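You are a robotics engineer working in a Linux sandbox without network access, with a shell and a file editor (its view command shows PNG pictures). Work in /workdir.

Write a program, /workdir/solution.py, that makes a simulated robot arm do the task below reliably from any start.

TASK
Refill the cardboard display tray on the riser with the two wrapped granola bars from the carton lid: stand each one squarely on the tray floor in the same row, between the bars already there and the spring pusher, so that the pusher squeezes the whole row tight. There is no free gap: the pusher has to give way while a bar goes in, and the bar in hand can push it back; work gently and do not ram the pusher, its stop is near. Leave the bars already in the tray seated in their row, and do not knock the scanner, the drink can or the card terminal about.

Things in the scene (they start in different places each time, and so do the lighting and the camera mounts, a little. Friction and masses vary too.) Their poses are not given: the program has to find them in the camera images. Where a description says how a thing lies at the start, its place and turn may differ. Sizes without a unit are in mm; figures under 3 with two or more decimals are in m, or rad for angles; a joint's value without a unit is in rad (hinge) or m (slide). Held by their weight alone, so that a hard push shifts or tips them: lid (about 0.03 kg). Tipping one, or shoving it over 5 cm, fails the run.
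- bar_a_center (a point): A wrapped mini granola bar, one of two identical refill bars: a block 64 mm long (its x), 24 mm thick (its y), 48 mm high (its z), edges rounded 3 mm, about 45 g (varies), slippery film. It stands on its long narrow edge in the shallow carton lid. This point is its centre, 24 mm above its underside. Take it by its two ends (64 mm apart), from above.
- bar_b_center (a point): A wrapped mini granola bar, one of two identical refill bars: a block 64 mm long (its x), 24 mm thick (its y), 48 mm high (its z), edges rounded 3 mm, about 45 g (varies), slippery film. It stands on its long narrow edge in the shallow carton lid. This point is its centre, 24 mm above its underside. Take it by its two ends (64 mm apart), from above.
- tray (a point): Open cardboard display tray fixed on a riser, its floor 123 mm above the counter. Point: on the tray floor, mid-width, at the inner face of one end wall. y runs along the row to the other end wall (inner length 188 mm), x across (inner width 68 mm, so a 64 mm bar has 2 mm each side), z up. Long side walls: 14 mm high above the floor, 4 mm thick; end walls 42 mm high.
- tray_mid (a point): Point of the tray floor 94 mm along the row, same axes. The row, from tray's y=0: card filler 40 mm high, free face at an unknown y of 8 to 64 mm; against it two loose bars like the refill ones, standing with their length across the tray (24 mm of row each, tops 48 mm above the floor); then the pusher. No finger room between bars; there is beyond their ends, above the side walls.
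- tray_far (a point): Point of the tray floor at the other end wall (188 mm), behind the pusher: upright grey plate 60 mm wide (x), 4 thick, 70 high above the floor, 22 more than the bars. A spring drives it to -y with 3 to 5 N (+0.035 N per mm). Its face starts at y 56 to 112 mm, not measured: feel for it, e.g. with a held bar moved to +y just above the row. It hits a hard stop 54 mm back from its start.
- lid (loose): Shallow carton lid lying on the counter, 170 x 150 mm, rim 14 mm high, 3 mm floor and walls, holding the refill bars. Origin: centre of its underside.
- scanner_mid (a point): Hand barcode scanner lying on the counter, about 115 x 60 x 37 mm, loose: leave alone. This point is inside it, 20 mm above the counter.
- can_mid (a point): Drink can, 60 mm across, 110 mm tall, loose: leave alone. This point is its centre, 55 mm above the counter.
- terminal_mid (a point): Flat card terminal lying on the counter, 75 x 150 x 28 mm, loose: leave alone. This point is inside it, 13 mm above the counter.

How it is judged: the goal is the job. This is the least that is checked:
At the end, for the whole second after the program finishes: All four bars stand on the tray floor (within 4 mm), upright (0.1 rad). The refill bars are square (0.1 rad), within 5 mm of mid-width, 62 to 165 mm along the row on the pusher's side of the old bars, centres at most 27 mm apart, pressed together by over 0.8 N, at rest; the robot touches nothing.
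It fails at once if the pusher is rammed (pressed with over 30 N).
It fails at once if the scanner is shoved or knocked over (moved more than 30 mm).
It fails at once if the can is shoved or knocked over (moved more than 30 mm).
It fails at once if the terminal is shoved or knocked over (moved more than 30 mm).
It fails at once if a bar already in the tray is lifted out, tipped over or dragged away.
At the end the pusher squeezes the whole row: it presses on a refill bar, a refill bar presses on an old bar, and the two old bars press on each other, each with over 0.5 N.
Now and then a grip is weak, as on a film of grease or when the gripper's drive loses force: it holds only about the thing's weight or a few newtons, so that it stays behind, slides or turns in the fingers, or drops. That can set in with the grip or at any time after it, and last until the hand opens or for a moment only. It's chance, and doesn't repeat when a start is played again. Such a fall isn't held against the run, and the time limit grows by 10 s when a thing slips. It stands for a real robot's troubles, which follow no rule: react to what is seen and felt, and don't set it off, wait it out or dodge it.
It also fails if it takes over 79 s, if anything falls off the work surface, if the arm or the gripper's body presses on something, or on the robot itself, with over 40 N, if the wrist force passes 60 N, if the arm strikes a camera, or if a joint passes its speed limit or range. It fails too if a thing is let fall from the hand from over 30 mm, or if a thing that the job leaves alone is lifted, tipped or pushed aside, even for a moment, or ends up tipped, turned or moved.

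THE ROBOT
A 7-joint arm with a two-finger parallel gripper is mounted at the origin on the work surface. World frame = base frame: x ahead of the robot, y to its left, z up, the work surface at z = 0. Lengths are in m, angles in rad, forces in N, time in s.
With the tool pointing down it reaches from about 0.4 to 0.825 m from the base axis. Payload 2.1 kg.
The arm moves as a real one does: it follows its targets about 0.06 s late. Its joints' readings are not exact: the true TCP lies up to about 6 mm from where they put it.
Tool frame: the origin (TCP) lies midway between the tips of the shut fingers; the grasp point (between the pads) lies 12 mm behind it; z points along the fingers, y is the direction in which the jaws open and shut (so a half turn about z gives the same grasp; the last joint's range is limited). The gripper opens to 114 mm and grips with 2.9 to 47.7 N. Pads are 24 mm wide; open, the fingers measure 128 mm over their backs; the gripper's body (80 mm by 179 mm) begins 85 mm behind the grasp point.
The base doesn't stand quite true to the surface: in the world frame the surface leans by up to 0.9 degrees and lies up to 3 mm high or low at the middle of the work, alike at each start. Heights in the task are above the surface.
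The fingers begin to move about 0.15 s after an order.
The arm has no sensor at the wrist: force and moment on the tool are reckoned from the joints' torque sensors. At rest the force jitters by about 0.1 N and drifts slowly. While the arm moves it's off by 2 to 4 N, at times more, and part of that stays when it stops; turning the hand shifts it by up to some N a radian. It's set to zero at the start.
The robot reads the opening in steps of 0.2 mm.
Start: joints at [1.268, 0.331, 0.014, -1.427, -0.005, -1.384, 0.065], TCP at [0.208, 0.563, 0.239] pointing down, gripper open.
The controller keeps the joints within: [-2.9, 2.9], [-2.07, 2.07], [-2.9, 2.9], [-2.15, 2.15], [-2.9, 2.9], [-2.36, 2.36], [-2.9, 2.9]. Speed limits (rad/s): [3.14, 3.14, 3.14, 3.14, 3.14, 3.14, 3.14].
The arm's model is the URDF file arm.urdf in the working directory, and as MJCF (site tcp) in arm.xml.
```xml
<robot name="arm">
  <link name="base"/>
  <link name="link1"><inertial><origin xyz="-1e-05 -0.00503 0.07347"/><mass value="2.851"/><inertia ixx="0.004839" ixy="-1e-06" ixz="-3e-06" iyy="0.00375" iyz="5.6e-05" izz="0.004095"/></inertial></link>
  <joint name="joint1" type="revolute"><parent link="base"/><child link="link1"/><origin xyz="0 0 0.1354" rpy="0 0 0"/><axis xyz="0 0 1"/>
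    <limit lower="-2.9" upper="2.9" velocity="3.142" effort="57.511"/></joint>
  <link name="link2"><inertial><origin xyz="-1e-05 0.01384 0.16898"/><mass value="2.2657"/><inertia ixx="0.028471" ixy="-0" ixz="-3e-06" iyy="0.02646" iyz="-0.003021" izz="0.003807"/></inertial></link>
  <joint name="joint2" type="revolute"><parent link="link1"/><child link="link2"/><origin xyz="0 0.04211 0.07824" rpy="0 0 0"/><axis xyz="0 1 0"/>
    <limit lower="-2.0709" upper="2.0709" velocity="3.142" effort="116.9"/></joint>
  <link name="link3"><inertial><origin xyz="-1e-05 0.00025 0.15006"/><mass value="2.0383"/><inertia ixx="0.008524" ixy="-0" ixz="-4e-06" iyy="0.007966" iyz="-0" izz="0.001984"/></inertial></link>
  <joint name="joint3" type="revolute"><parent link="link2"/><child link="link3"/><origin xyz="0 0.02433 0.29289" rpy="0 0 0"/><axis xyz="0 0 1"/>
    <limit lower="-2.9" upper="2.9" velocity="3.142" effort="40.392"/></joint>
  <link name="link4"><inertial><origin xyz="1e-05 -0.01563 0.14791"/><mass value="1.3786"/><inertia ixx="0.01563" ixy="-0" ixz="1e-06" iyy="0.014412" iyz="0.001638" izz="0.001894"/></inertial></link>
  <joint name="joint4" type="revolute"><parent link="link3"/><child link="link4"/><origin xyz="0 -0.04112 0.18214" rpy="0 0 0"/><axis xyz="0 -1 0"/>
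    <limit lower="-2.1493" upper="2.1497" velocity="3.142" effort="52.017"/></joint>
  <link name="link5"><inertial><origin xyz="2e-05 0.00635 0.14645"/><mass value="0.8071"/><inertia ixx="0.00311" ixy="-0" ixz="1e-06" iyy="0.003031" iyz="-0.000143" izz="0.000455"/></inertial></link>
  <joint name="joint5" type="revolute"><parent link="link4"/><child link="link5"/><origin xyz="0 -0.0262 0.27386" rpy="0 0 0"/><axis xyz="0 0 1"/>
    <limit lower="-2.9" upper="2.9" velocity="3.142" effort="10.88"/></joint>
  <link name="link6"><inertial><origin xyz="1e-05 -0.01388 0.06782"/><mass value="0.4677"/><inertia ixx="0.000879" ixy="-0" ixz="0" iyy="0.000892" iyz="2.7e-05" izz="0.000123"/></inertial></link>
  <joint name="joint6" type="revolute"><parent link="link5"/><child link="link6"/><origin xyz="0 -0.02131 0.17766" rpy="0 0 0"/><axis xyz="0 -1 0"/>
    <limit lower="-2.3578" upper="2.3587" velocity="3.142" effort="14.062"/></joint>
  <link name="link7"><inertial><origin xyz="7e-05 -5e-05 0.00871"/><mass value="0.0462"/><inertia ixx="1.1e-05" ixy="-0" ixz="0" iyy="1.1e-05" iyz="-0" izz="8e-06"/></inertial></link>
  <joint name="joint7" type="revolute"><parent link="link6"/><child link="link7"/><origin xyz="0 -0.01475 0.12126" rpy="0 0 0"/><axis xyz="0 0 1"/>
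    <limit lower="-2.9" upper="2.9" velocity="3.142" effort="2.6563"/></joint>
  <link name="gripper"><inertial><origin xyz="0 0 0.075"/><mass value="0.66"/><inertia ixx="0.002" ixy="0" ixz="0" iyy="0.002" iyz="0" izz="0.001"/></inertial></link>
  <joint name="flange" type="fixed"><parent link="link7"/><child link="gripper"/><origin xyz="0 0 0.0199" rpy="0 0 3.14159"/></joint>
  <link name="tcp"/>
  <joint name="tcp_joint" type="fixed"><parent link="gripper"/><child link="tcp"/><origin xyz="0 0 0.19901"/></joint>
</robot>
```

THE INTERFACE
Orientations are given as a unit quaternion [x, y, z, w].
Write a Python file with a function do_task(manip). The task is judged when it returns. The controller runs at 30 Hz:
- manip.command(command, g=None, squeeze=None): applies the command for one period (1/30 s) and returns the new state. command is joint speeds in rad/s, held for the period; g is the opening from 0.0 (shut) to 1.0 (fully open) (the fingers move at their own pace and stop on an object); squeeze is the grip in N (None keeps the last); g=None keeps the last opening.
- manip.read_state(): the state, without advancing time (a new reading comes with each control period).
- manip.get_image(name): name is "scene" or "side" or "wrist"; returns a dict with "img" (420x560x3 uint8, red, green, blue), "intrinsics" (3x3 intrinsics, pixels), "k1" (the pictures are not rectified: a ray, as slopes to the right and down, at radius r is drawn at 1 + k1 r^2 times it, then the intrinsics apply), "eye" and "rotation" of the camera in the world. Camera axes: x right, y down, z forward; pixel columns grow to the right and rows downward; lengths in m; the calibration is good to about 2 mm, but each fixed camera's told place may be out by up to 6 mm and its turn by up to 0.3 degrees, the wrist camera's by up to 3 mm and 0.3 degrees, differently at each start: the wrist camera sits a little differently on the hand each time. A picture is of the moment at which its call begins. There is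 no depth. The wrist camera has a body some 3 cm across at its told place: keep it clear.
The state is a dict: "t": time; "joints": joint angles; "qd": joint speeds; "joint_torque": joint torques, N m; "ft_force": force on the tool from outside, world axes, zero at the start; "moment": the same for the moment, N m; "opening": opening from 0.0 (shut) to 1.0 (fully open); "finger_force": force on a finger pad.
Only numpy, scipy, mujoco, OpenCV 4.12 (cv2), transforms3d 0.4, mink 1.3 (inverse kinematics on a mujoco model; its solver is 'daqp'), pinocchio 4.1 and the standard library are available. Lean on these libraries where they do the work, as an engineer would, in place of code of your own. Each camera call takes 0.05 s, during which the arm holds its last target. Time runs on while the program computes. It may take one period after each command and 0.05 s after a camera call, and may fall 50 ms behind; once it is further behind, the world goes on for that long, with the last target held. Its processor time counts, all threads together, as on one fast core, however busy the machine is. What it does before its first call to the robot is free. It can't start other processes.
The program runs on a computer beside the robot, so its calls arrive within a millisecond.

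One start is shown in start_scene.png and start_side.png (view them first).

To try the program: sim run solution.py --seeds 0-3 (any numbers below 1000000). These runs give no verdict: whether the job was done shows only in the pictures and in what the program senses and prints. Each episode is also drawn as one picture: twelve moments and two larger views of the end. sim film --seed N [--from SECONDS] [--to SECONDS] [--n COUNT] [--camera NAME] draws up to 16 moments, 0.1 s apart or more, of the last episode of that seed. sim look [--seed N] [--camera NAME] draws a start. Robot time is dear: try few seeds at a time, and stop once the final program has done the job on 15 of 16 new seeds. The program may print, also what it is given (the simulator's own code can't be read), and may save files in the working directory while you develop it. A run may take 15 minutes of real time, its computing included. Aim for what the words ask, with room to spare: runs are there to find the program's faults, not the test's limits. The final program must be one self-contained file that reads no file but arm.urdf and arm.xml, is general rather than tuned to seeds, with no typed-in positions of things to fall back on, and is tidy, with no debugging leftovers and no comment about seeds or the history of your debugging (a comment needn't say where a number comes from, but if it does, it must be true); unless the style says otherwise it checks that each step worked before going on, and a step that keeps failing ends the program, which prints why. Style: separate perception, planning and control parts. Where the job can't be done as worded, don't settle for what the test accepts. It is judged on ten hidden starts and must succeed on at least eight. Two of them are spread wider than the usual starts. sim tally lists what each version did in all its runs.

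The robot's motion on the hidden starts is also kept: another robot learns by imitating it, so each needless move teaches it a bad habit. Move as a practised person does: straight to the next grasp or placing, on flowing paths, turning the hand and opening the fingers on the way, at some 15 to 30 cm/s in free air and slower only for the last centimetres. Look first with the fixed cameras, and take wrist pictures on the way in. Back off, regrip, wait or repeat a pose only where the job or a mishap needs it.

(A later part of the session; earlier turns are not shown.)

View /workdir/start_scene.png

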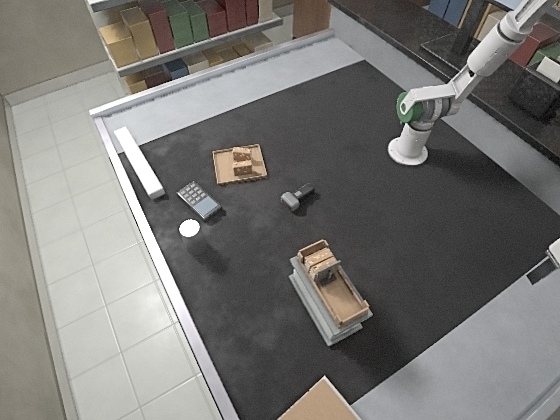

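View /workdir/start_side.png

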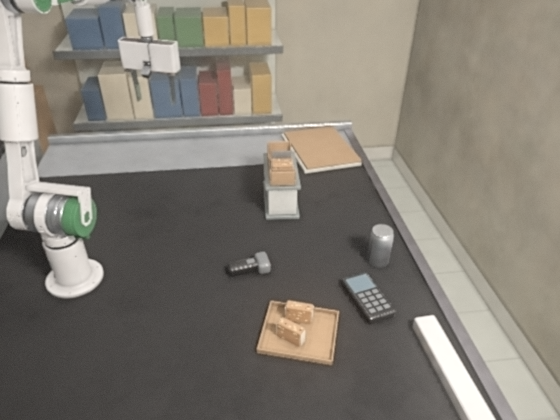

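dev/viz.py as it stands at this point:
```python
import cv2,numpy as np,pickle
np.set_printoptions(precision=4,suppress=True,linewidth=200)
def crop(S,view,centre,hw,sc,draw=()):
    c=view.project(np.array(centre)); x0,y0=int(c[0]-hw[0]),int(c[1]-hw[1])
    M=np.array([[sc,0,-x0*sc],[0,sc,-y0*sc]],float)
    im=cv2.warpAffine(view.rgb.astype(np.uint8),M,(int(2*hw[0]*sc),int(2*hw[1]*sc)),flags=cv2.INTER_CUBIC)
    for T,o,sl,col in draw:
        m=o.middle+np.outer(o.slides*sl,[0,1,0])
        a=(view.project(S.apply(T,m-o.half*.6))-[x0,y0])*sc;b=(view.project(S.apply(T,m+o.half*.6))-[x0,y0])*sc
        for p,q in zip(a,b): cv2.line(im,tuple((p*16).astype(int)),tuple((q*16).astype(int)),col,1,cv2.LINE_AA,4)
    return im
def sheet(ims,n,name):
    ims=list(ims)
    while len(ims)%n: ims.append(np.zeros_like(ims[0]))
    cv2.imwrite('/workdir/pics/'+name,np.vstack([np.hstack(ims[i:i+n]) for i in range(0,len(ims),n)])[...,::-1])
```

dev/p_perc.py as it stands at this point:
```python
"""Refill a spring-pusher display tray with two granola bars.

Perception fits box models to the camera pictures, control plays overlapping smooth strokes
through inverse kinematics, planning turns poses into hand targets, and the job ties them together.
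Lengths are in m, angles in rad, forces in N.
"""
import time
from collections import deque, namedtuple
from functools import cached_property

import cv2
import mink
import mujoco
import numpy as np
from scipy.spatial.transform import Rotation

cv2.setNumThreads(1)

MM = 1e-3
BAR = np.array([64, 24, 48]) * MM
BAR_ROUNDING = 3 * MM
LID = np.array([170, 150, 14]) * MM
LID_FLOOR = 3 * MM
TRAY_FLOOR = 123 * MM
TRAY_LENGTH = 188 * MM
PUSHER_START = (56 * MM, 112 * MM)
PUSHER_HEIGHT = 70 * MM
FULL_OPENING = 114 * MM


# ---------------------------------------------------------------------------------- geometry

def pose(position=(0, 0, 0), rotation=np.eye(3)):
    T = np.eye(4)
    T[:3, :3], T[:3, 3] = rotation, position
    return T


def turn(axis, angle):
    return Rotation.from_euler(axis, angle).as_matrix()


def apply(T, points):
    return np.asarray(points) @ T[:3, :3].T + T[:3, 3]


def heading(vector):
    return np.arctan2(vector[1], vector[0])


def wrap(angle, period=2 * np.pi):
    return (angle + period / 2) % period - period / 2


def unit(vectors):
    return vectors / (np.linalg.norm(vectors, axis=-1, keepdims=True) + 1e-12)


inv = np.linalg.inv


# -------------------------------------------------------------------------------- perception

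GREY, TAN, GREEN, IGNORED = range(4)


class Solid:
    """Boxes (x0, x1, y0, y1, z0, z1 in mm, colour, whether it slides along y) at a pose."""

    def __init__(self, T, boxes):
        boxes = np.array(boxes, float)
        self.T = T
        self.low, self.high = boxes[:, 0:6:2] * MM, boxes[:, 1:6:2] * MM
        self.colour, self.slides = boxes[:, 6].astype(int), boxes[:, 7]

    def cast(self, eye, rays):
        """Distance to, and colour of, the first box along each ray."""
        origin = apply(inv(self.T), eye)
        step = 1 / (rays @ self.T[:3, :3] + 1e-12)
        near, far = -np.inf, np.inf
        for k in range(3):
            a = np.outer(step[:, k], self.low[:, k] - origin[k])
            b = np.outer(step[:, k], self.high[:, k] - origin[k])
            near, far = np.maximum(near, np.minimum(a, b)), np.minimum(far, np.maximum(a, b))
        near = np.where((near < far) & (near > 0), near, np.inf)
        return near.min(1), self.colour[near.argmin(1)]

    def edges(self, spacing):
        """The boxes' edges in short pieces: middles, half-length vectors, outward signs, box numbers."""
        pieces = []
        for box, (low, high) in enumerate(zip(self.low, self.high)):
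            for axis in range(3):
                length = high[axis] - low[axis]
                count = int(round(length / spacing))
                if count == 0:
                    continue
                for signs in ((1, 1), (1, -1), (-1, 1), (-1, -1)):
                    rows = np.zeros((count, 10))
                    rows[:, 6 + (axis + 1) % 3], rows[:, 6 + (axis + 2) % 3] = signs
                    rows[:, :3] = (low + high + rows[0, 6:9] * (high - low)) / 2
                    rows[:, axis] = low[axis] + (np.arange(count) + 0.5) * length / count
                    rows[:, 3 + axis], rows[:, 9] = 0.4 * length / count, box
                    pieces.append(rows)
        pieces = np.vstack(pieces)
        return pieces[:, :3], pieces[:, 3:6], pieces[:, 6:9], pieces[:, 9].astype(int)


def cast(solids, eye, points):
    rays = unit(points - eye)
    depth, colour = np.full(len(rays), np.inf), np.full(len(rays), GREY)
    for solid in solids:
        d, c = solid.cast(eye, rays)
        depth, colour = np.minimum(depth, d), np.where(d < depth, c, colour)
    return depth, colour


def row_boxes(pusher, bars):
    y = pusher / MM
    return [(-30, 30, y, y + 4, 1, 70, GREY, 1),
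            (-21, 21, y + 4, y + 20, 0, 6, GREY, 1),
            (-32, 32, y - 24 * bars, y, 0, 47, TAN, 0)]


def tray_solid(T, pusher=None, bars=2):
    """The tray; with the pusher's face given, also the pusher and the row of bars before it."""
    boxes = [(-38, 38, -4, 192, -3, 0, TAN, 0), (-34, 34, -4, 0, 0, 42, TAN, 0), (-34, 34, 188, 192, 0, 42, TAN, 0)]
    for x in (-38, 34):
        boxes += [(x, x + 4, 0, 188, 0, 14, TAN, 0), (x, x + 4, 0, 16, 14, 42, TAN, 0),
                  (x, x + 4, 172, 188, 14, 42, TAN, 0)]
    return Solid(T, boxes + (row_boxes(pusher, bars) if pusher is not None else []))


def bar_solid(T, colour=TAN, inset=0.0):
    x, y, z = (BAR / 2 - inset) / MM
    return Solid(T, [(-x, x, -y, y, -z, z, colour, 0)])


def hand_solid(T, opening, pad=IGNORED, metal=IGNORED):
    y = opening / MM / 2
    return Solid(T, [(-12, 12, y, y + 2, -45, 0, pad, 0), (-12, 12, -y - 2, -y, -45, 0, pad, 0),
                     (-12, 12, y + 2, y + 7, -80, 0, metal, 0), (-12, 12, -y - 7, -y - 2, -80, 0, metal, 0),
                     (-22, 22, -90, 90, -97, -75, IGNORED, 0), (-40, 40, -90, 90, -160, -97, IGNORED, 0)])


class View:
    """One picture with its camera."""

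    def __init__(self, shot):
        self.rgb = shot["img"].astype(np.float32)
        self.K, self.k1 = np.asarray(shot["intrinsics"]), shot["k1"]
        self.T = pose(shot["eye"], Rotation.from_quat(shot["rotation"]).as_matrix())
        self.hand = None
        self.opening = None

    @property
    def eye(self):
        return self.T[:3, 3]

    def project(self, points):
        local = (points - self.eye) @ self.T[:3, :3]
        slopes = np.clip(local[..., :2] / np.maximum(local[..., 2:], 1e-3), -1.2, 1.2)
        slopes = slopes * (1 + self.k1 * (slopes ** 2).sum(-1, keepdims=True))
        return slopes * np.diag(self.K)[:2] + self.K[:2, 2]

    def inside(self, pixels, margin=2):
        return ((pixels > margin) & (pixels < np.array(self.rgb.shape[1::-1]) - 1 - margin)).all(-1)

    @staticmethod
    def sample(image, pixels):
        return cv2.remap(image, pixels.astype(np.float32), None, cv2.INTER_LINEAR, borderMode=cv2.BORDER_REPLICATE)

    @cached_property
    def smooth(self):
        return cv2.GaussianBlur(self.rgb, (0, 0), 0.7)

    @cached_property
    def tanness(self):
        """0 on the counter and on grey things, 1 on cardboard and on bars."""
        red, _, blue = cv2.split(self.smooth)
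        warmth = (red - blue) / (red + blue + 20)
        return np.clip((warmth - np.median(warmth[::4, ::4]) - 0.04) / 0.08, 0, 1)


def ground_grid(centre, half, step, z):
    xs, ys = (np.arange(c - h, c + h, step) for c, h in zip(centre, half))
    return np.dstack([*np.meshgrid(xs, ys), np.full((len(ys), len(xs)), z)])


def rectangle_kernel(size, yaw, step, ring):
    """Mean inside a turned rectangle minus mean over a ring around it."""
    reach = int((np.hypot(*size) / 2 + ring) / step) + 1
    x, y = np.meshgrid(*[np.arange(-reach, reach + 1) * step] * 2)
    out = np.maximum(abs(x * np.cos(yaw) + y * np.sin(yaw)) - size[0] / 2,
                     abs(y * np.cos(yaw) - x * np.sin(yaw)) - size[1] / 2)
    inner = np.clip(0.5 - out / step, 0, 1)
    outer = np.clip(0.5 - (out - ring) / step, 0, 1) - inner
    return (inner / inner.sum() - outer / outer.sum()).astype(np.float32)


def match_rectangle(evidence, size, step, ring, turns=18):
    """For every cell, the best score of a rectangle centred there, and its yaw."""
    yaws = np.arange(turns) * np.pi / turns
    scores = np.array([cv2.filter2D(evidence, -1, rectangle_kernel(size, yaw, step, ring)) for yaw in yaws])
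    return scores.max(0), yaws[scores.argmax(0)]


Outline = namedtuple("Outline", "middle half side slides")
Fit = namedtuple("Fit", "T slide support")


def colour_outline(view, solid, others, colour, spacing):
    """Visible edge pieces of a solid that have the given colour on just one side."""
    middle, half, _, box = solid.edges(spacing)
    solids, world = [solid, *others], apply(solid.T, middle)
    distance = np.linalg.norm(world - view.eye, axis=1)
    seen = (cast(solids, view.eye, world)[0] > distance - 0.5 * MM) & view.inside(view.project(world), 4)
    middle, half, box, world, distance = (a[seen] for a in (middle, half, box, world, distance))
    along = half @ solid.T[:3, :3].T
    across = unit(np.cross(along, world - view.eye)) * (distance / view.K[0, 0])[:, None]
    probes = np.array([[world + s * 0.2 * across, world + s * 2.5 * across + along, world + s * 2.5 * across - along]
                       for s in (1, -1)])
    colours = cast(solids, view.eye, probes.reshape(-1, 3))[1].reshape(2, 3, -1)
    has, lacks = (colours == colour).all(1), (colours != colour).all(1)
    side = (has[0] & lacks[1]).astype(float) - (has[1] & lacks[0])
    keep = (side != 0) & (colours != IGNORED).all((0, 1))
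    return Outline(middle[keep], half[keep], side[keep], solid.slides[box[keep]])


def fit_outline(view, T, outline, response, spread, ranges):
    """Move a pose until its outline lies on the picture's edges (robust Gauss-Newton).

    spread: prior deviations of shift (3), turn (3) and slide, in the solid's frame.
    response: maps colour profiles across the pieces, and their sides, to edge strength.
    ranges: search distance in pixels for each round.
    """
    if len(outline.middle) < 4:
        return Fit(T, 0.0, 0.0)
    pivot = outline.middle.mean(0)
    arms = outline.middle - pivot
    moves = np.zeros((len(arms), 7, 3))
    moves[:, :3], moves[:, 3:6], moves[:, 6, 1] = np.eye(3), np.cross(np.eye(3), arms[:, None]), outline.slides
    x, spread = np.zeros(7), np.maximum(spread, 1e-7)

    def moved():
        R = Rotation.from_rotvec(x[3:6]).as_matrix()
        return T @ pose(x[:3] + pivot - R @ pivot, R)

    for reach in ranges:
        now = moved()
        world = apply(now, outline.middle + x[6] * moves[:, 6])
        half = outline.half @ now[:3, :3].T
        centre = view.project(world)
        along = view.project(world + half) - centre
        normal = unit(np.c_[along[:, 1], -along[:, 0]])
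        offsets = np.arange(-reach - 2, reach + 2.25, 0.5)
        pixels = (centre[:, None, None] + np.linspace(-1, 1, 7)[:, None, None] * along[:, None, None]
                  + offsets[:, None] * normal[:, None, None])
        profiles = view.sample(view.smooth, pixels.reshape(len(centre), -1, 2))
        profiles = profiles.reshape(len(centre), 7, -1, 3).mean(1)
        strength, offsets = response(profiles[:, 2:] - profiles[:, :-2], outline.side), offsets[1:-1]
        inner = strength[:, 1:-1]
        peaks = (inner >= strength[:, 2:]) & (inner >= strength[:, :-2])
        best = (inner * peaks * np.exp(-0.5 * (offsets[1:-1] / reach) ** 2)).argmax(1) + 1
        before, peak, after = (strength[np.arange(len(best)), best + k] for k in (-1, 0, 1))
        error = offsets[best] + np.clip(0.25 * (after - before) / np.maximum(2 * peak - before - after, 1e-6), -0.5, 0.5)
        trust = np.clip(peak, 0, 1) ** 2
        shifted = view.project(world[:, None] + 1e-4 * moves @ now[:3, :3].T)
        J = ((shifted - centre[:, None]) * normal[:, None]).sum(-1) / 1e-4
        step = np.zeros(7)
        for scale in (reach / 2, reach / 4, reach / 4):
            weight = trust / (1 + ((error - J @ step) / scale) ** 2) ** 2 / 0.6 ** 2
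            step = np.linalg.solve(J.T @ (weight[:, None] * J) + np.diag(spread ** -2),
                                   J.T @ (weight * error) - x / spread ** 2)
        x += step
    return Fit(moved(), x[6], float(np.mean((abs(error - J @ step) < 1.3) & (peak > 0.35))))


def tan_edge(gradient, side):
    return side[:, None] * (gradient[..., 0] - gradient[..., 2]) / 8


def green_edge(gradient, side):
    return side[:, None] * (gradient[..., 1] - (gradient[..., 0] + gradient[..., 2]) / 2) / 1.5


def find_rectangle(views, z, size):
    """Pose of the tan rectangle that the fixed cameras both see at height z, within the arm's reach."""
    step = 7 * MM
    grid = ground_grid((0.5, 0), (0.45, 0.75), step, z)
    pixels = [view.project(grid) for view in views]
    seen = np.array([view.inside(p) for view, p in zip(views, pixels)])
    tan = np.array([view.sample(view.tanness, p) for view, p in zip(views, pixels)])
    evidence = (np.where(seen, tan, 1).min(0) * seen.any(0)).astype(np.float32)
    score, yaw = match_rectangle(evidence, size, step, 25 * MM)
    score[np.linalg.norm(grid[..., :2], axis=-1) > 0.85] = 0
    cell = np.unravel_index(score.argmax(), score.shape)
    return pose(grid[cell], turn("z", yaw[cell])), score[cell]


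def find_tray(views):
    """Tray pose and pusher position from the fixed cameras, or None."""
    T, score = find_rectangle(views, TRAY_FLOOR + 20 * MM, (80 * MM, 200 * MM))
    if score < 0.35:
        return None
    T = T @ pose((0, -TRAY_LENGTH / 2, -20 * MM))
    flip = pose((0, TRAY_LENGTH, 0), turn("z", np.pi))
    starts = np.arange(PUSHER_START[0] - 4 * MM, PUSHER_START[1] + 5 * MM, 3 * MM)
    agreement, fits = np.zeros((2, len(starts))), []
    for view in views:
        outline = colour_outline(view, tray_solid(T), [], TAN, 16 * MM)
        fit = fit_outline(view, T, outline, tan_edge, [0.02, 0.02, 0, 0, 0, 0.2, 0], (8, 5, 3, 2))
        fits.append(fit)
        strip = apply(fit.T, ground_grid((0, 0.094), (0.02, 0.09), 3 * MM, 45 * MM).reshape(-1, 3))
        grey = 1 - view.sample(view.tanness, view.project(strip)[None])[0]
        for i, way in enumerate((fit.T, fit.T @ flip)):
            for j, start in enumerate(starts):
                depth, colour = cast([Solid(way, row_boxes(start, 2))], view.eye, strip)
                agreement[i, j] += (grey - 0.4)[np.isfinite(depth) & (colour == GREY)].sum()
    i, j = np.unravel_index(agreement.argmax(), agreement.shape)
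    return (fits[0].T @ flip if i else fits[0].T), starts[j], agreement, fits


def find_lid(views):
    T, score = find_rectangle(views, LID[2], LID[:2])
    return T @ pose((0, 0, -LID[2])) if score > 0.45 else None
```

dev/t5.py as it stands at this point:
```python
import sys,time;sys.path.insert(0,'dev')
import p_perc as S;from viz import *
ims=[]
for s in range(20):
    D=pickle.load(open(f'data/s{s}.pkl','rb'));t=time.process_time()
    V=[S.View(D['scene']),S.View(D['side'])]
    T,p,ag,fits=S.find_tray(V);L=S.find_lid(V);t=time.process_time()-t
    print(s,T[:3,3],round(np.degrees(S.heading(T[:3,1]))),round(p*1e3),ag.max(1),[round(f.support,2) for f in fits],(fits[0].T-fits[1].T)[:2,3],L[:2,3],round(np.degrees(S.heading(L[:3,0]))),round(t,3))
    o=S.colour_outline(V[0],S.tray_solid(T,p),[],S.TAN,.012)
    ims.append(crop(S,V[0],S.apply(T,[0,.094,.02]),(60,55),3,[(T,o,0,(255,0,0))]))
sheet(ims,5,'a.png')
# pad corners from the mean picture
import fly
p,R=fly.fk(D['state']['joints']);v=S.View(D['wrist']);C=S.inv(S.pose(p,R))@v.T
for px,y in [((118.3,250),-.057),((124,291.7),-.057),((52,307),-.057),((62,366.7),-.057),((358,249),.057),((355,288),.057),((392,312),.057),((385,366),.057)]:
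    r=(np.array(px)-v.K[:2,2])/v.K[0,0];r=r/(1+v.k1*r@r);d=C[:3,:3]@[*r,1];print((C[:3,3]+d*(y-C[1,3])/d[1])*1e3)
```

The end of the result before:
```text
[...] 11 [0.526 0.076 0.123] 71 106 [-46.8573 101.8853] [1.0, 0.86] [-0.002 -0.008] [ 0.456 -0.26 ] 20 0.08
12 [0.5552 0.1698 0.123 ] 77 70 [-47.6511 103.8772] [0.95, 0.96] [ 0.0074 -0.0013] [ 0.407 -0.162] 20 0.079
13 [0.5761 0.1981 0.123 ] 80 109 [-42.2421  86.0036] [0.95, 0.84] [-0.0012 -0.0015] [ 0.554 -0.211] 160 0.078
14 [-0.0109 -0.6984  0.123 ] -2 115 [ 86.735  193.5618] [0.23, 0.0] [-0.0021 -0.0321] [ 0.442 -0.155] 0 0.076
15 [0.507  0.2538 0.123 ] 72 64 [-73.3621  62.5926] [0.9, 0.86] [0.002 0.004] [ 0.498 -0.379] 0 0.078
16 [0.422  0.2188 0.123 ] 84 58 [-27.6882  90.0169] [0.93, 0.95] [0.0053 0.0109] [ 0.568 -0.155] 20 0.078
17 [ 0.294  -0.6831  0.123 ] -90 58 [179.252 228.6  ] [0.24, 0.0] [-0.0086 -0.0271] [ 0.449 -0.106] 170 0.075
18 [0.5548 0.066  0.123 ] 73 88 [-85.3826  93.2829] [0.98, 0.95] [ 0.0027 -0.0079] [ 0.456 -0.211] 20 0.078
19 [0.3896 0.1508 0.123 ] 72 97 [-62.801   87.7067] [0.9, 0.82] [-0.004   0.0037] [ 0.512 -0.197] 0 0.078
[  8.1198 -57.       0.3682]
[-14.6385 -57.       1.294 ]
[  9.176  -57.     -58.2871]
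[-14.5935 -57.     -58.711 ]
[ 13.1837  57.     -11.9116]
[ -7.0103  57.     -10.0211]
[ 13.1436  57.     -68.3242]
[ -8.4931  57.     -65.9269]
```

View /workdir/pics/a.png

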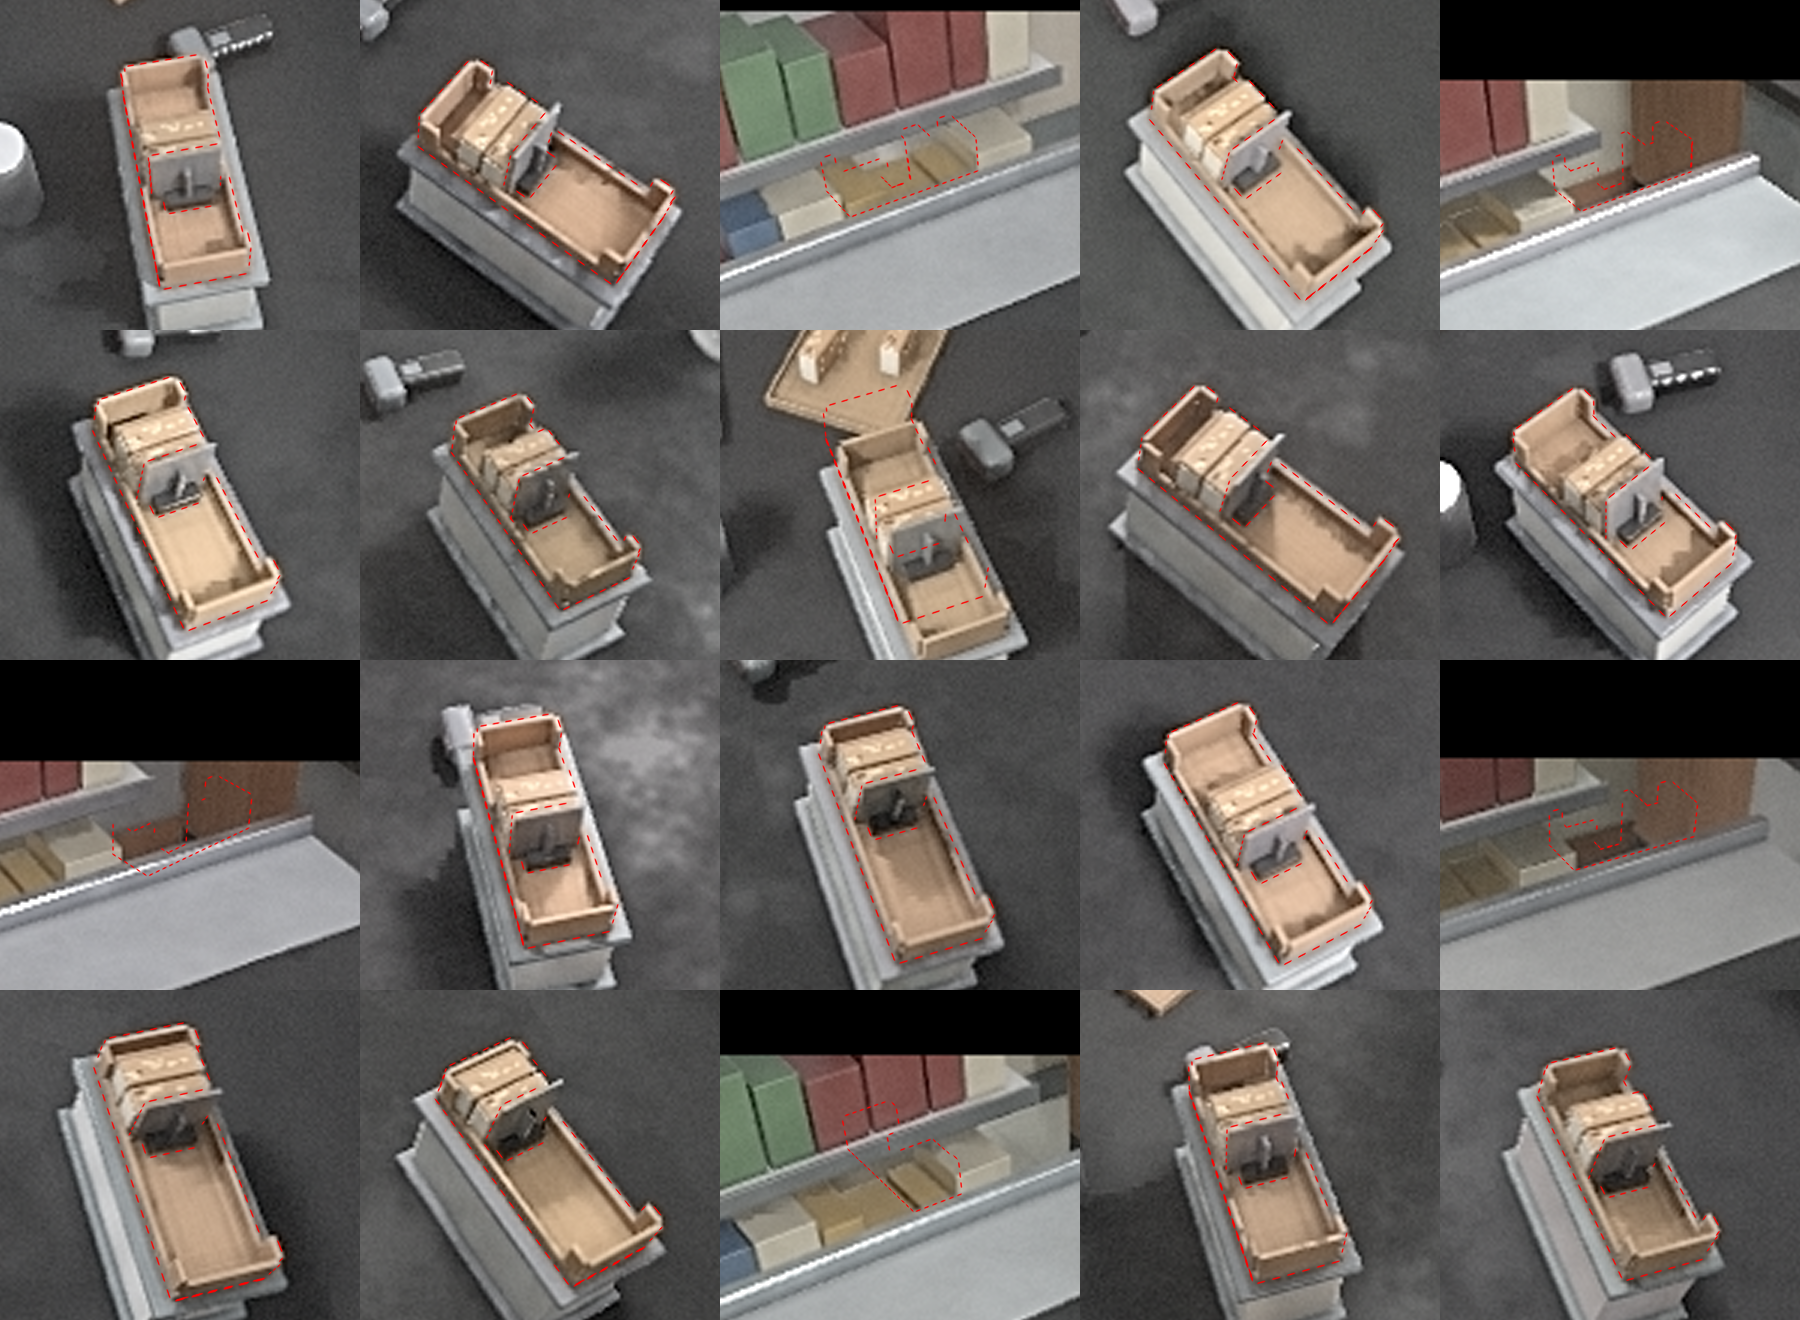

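```bash
cd /workdir; python - <<'E'
s=open('dev/p_perc.py').read()
s=s.replace("""    evidence = (np.where(seen, tan, 1).min(0) * seen.any(0)).astype(np.float32)""","""    evidence = (np.where(seen, tan, 0.4).min(0) * seen.any(0)).astype(np.float32)""")
s=s.replace("(-12, 12, y, y + 2, -45, 0, pad, 0), (-12, 12, -y - 2, -y, -45, 0, pad, 0)","(-12, 12, y, y + 2, -58, 0, pad, 0), (-12, 12, -y - 2, -y, -58, 0, pad, 0)")
s=s[:s.index('def find_tray')]+'''def find_lid(views):
    """Lid pose from the fixed cameras, or None."""
    T, score = find_rectangle(views, LID[2], LID[:2])
    return T @ pose((0, 0, -LID[2])) if score > 0.4 else None


def find_tray(views):
    """Tray pose and the pusher's place along it from the fixed cameras, or None."""
    centre, score = find_rectangle(views, TRAY_FLOOR + 20 * MM, (80 * MM, 200 * MM))
    if score < 0.3:
        return None
    T = centre @ pose((0, -TRAY_LENGTH / 2, -20 * MM))
    outlines = [colour_outline(view, tray_solid(T), [], TAN, 16 * MM) for view in views]
    spread = [0.02, 0.02, 0, 0, 0, 0.2, 0]
    trials = [[fit_outline(view, T @ pose((0, shift, 0)), outline, tan_edge, spread, (7, 4, 2))
               for view, outline in zip(views, outlines)] for shift in (-0.03, 0, 0.03)]
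    fits = max(trials, key=lambda f: f[0].support + f[1].support - 10 * np.linalg.norm((f[0].T - f[1].T)[:3, 3]))

    flip = pose((0, TRAY_LENGTH, 0), turn("z", np.pi))
    starts = np.arange(PUSHER_START[0] - 3 * MM, PUSHER_START[1] + 4 * MM, 3 * MM)
    agreement = np.zeros((2, len(starts)))
    for view, fit in zip(views, fits):
        strip = apply(fit.T, ground_grid((0, 0.094), (0.02, 0.09), 3 * MM, 45 * MM).reshape(-1, 3))
        grey = 1 - view.sample(view.tanness, view.project(strip)[None])[0]
        for i, way in enumerate((fit.T, fit.T @ flip)):
            for j, start in enumerate(starts):
                depth, colour = cast([Solid(way, row_boxes(start, 2))], view.eye, strip)
                agreement[i, j] += (grey - 0.4)[np.isfinite(depth) & (colour == GREY)].sum()
    i, j = np.unravel_index(agreement.argmax(), agreement.shape)
    T = max(fits, key=lambda f: f.support).T
    return (T @ flip if i else T), starts[j]


def wrist_camera_shift(view):
    """How far the wrist camera sits from its told place, in the hand's frame, from the finger pads."""
    hand = hand_solid(view.hand, view.opening, pad=GREEN, metal=GREY)
    outline = colour_outline(view, hand, [], GREEN, 12 * MM)
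    outline = Outline(*(a[outline.middle[:, 2] > -45 * MM] for a in outline))
    fit = fit_outline(view, view.hand, outline, green_edge, [2 * MM] * 3 + [0] * 4, (9, 6, 4, 3, 3))
    return -(inv(view.hand) @ fit.T)[:3, 3], fit, outline
'''
open('dev/p_perc.py','w').write(s)
E
cat > dev/t5.py <<'E'
import sys,time;sys.path.insert(0,'dev')
import p_perc as S,fly;from viz import *
ims=[];ims2=[];sh=[]
for s in range(20):
    D=pickle.load(open(f'data/s{s}.pkl','rb'));t=time.process_time()
    V=[S.View(D['scene']),S.View(D['side'])]
    T,p=S.find_tray(V);L=S.find_lid(V);t=time.process_time()-t
    v=S.View(D['wrist']);v.hand=S.pose(*fly.fk(D['state']['joints']));v.opening=.114
    d,f,o=S.wrist_camera_shift(v);sh.append(d)
    ims2.append(np.hstack([crop(S,v,S.apply(v.hand,[0,y,-.03]),(w,70),3,[(f.T,o,0,(255,0,0))]) for y,w in((-.057,50),(.057,30))]))
    print(s,T[:3,3],round(np.degrees(S.heading(T[:3,1]))),round(p*1e3),L[:2,3],round(np.degrees(S.heading(L[:3,0]))),round(t,3),d*1e3,f.support)
    o=S.colour_outline(V[0],S.tray_solid(T,p),[],S.TAN,.012)
    ims.append(crop(S,V[0],S.apply(T,[0,.094,.02]),(60,55),2.5,[(T,o,0,(255,0,0))]))
sheet(ims,5,'a.png');sheet(ims2[:12],4,'b.png');print(np.mean(sh,0),np.std(sh,0))
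E
python dev/t5.py
```

View /workdir/pics/a.png

View /workdir/pics/b.png

```text
0 [0.608  0.0334 0.123 ] 71 104 [ 0.491 -0.253] 10 0.194 [ 2.4334 -1.9716  1.4677] 0.9
1 [0.5743 0.148  0.123 ] 108 80 [ 0.547 -0.309] 170 0.085 [2.3443 0.9411 1.8406] 1.0
2 [0.454  0.1138 0.123 ] 74 98 [ 0.603 -0.232] 30 0.085 [ 3.0714 -1.8854  1.1813] 1.0
3 [0.577  0.1732 0.123 ] 93 83 [ 0.554 -0.141] 170 0.085 [ 1.0702 -1.446   2.9096] 1.0
4 [0.462  0.0468 0.123 ] 73 77 [ 0.449 -0.204] 10 0.084 [ 1.1076 -0.9426 -0.078 ] 1.0
5 [0.5487 0.141  0.123 ] 80 77 [ 0.477 -0.246] 0 0.086 [-1.1966 -1.718   0.5712] 1.0
6 [0.4319 0.0444 0.123 ] 84 95 [ 0.631 -0.12 ] 10 0.084 [ 2.1197 -1.9376  2.2387] 0.8
7 [0.5878 0.0478 0.123 ] 79 107 [ 0.498 -0.141] 40 0.085 [ 1.3135 -0.4702  2.1381] 1.0
8 [0.5498 0.2044 0.123 ] 101 77 [ 0.603 -0.302] 160 0.084 [ 1.8224 -0.1105  1.9253] 1.0
9 [0.6477 0.0597 0.123 ] 101 107 [ 0.589 -0.288] 10 0.083 [ 0.661  -2.2912  2.0237] 1.0
10 [0.5393 0.1175 0.123 ] 76 68 [ 0.484 -0.281] 150 0.086 [2.7946 0.8675 0.2458] 1.0
11 [0.526 0.076 0.123] 72 104 [ 0.456 -0.26 ] 20 0.085 [ 3.371  -1.9579  0.4069] 1.0
12 [0.5474 0.1712 0.123 ] 77 68 [ 0.407 -0.162] 20 0.087 [ 0.3238 -0.9932  2.8562] 1.0
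13 [0.576  0.1981 0.123 ] 80 110 [ 0.554 -0.211] 160 0.085 [ 0.9336 -2.7862  2.4323] 1.0
14 [0.5381 0.1456 0.123 ] 105 86 [ 0.442 -0.155] 0 0.084 [ 2.6668 -2.3073  2.3447] 0.9
15 [0.507  0.2537 0.123 ] 72 65 [ 0.498 -0.379] 0 0.087 [1.226  1.1277 0.5267] 0.7
16 [0.422  0.2188 0.123 ] 84 56 [ 0.568 -0.155] 20 0.085 [ 3.596  -0.533   2.2213] 0.8
17 [0.5108 0.0107 0.123 ] 84 77 [ 0.449 -0.106] 170 0.087 [-0.8828 -0.5616  2.5834] 1.0
18 [0.5548 0.066  0.123 ] 73 86 [ 0.456 -0.211] 20 0.084 [ 2.745  -1.5039  2.4468] 1.0
19 [0.3895 0.1509 0.123 ] 72 98 [ 0.512 -0.197] 0 0.084 [1.9077 0.4316 1.2462] 1.0
[ 0.0017 -0.001   0.0017] [0.0013 0.0011 0.0009]
```

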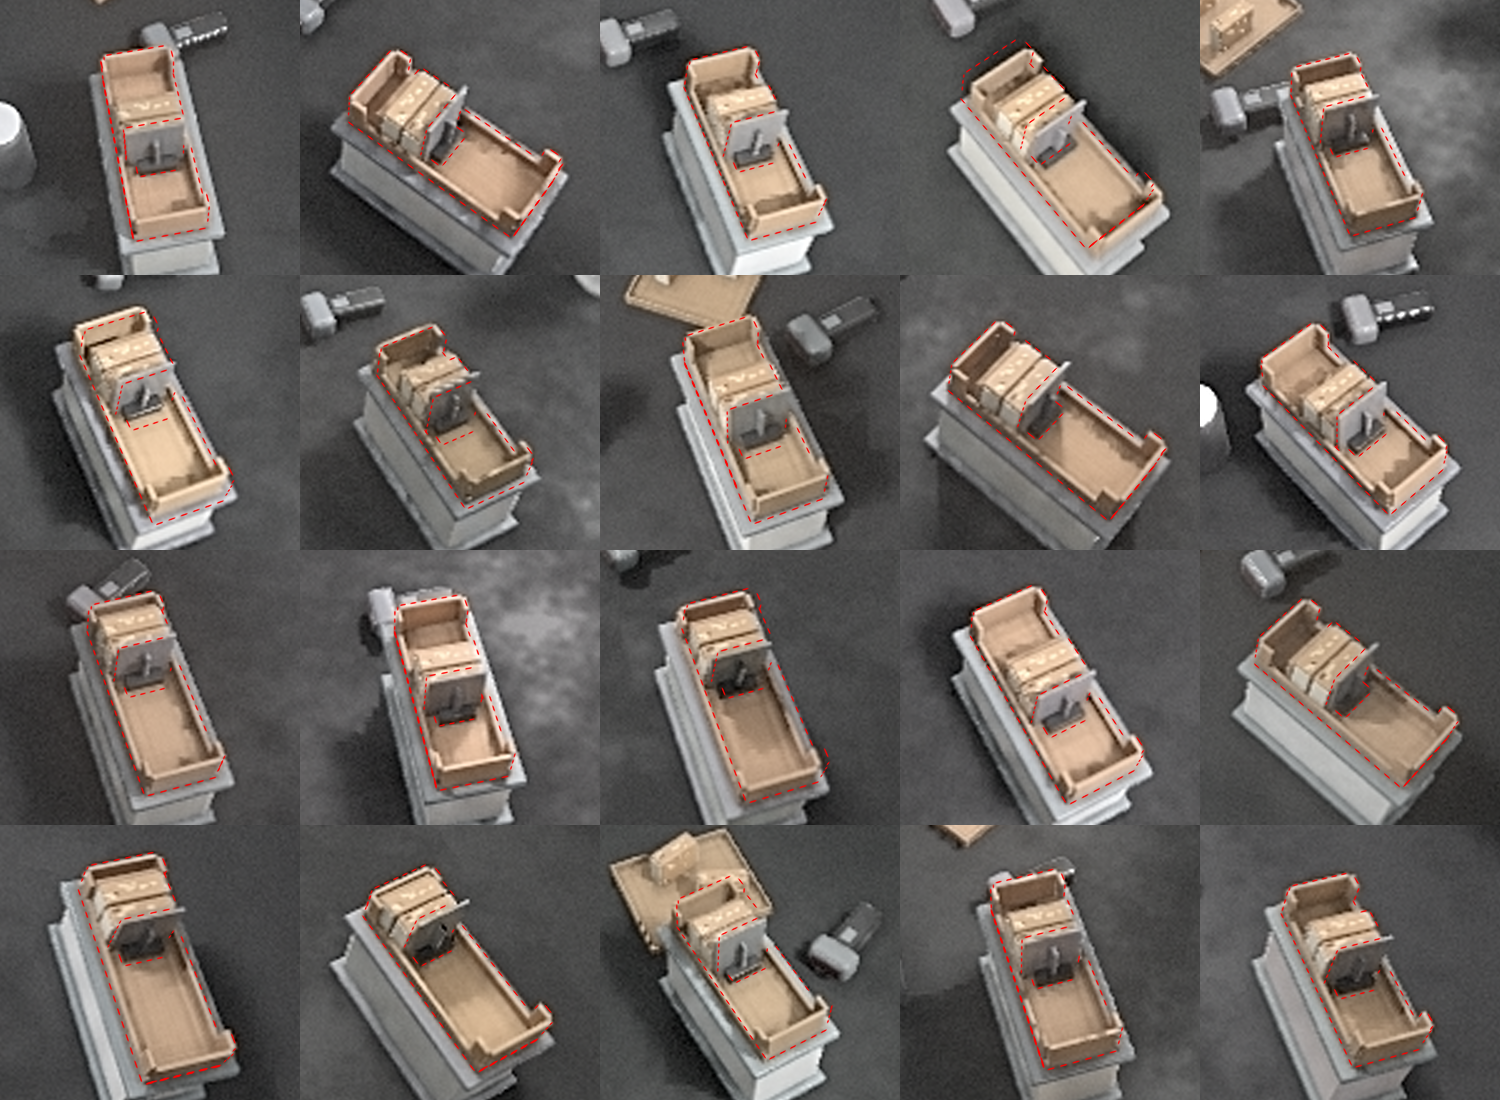

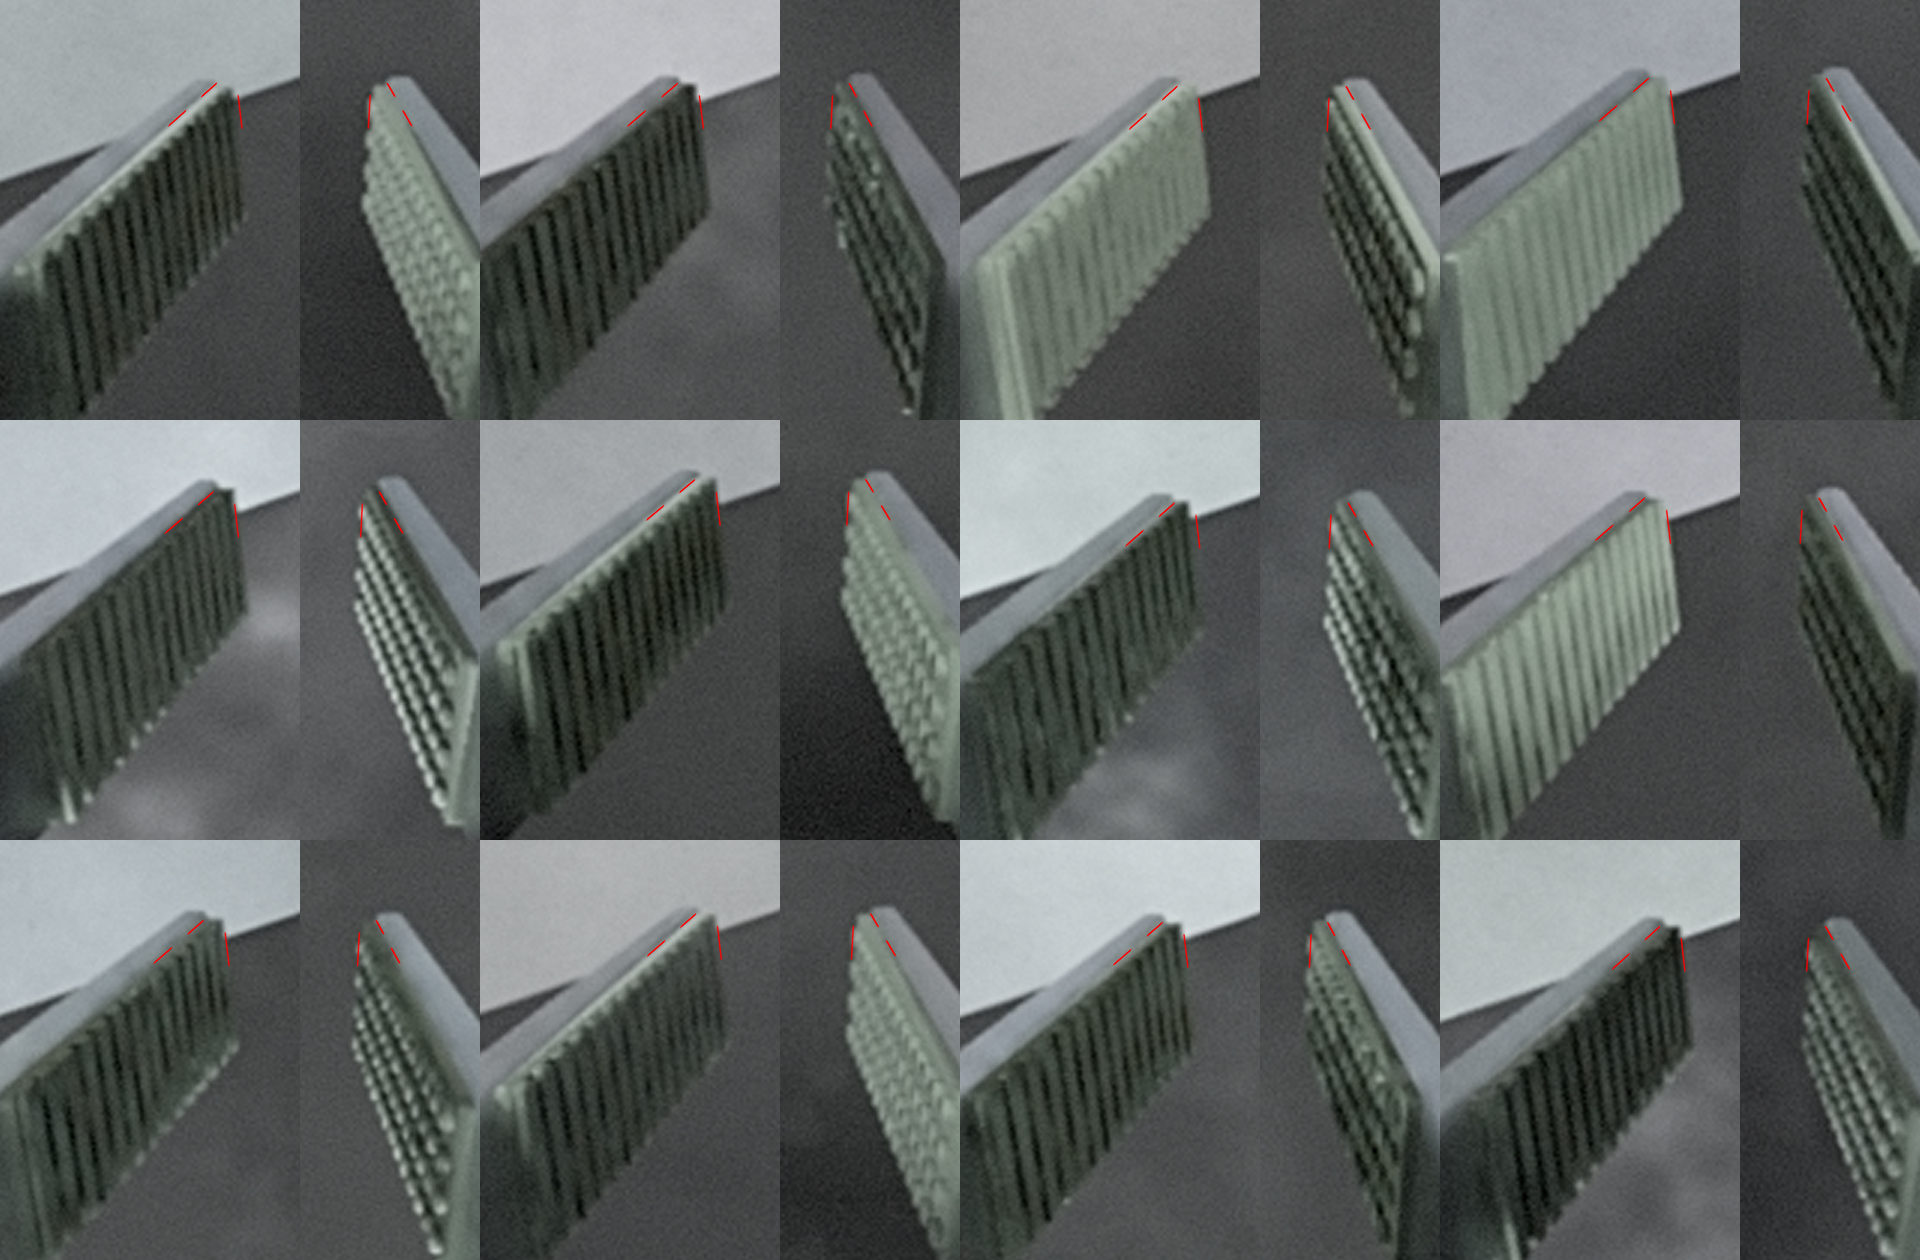

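```bash
cd /workdir; python - <<'E'
s=open('dev/p_perc.py').read()
a=s.index("    return Solid(T, [(-12, 12, y, y + 2");b=s.index("class View")
s=s[:a]+'''    return Solid(T, [(-11.5, 11.5, y, y + 1.5, -60, -1, pad, 0), (-11.5, 11.5, -y - 1.5, -y, -60, -1, pad, 0),
                     (-12, 12, y + 1.5, y + 7, -90, 0, metal, 0), (-12, 12, -y - 7, -y - 1.5, -90, 0, metal, 0),
                     (-14, 14, -90, 90, -135, -90, IGNORED, 0), (-40, 40, -90, 90, -160, -135, IGNORED, 0)])


'''+s[b:]
s=s.replace("outline.middle[:, 2] > -45 * MM","outline.middle[:, 2] > -52 * MM")
s=s.replace("""    T = max(fits, key=lambda f: f.support).T
""","""    T = max(fits, key=lambda f: f.support).T.copy()
    T[:3, 3] = np.average([f.T[:3, 3] for f in fits], axis=0, weights=[f.support ** 4 + 1e-6 for f in fits])
""")
open('dev/p_perc.py','w').write(s)
E
sed -i 's/\[0,y,-.03\]),(w,70)/[0,y,-.035]),(w,70)/' dev/t5.py; python dev/t5.py | cut -c60-
```

View /workdir/pics/b.png

```text
1.7381 -1.9224  1.3897] 0.9
1.3483 0.8451 1.711 ] 1.0
.0548 -1.9496  0.4284] 0.8
0.0077 -1.5901  2.6827] 0.8
.08   -1.2983 -0.8292] 0.9
408 -1.7742 -0.2624] 1.0
.8009 -1.9667  2.3664] 0.95
0.5085 -0.6273  1.3559] 1.0
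 1.1984 -0.0828  0.945 ] 0.95
-0.1569 -2.2818  1.2907] 0.95
 1.8728  0.7516 -0.6238] 1.0
 2.8007 -2.1046 -0.5659] 0.95
0.4125 -0.8135  2.2479] 0.9
[ 0.1063 -2.8802  1.8287] 1.0
1.6596 -2.1991  1.7158] 0.9
4114 1.521  2.515 ] 0.85
2.2468 -0.6449  1.6628] 0.85
-1.6056 -0.5245  2.3331] 1.0
1.9619 -1.4251  2.1936] 1.0
9262 0.4315 0.4715] 1.0
```

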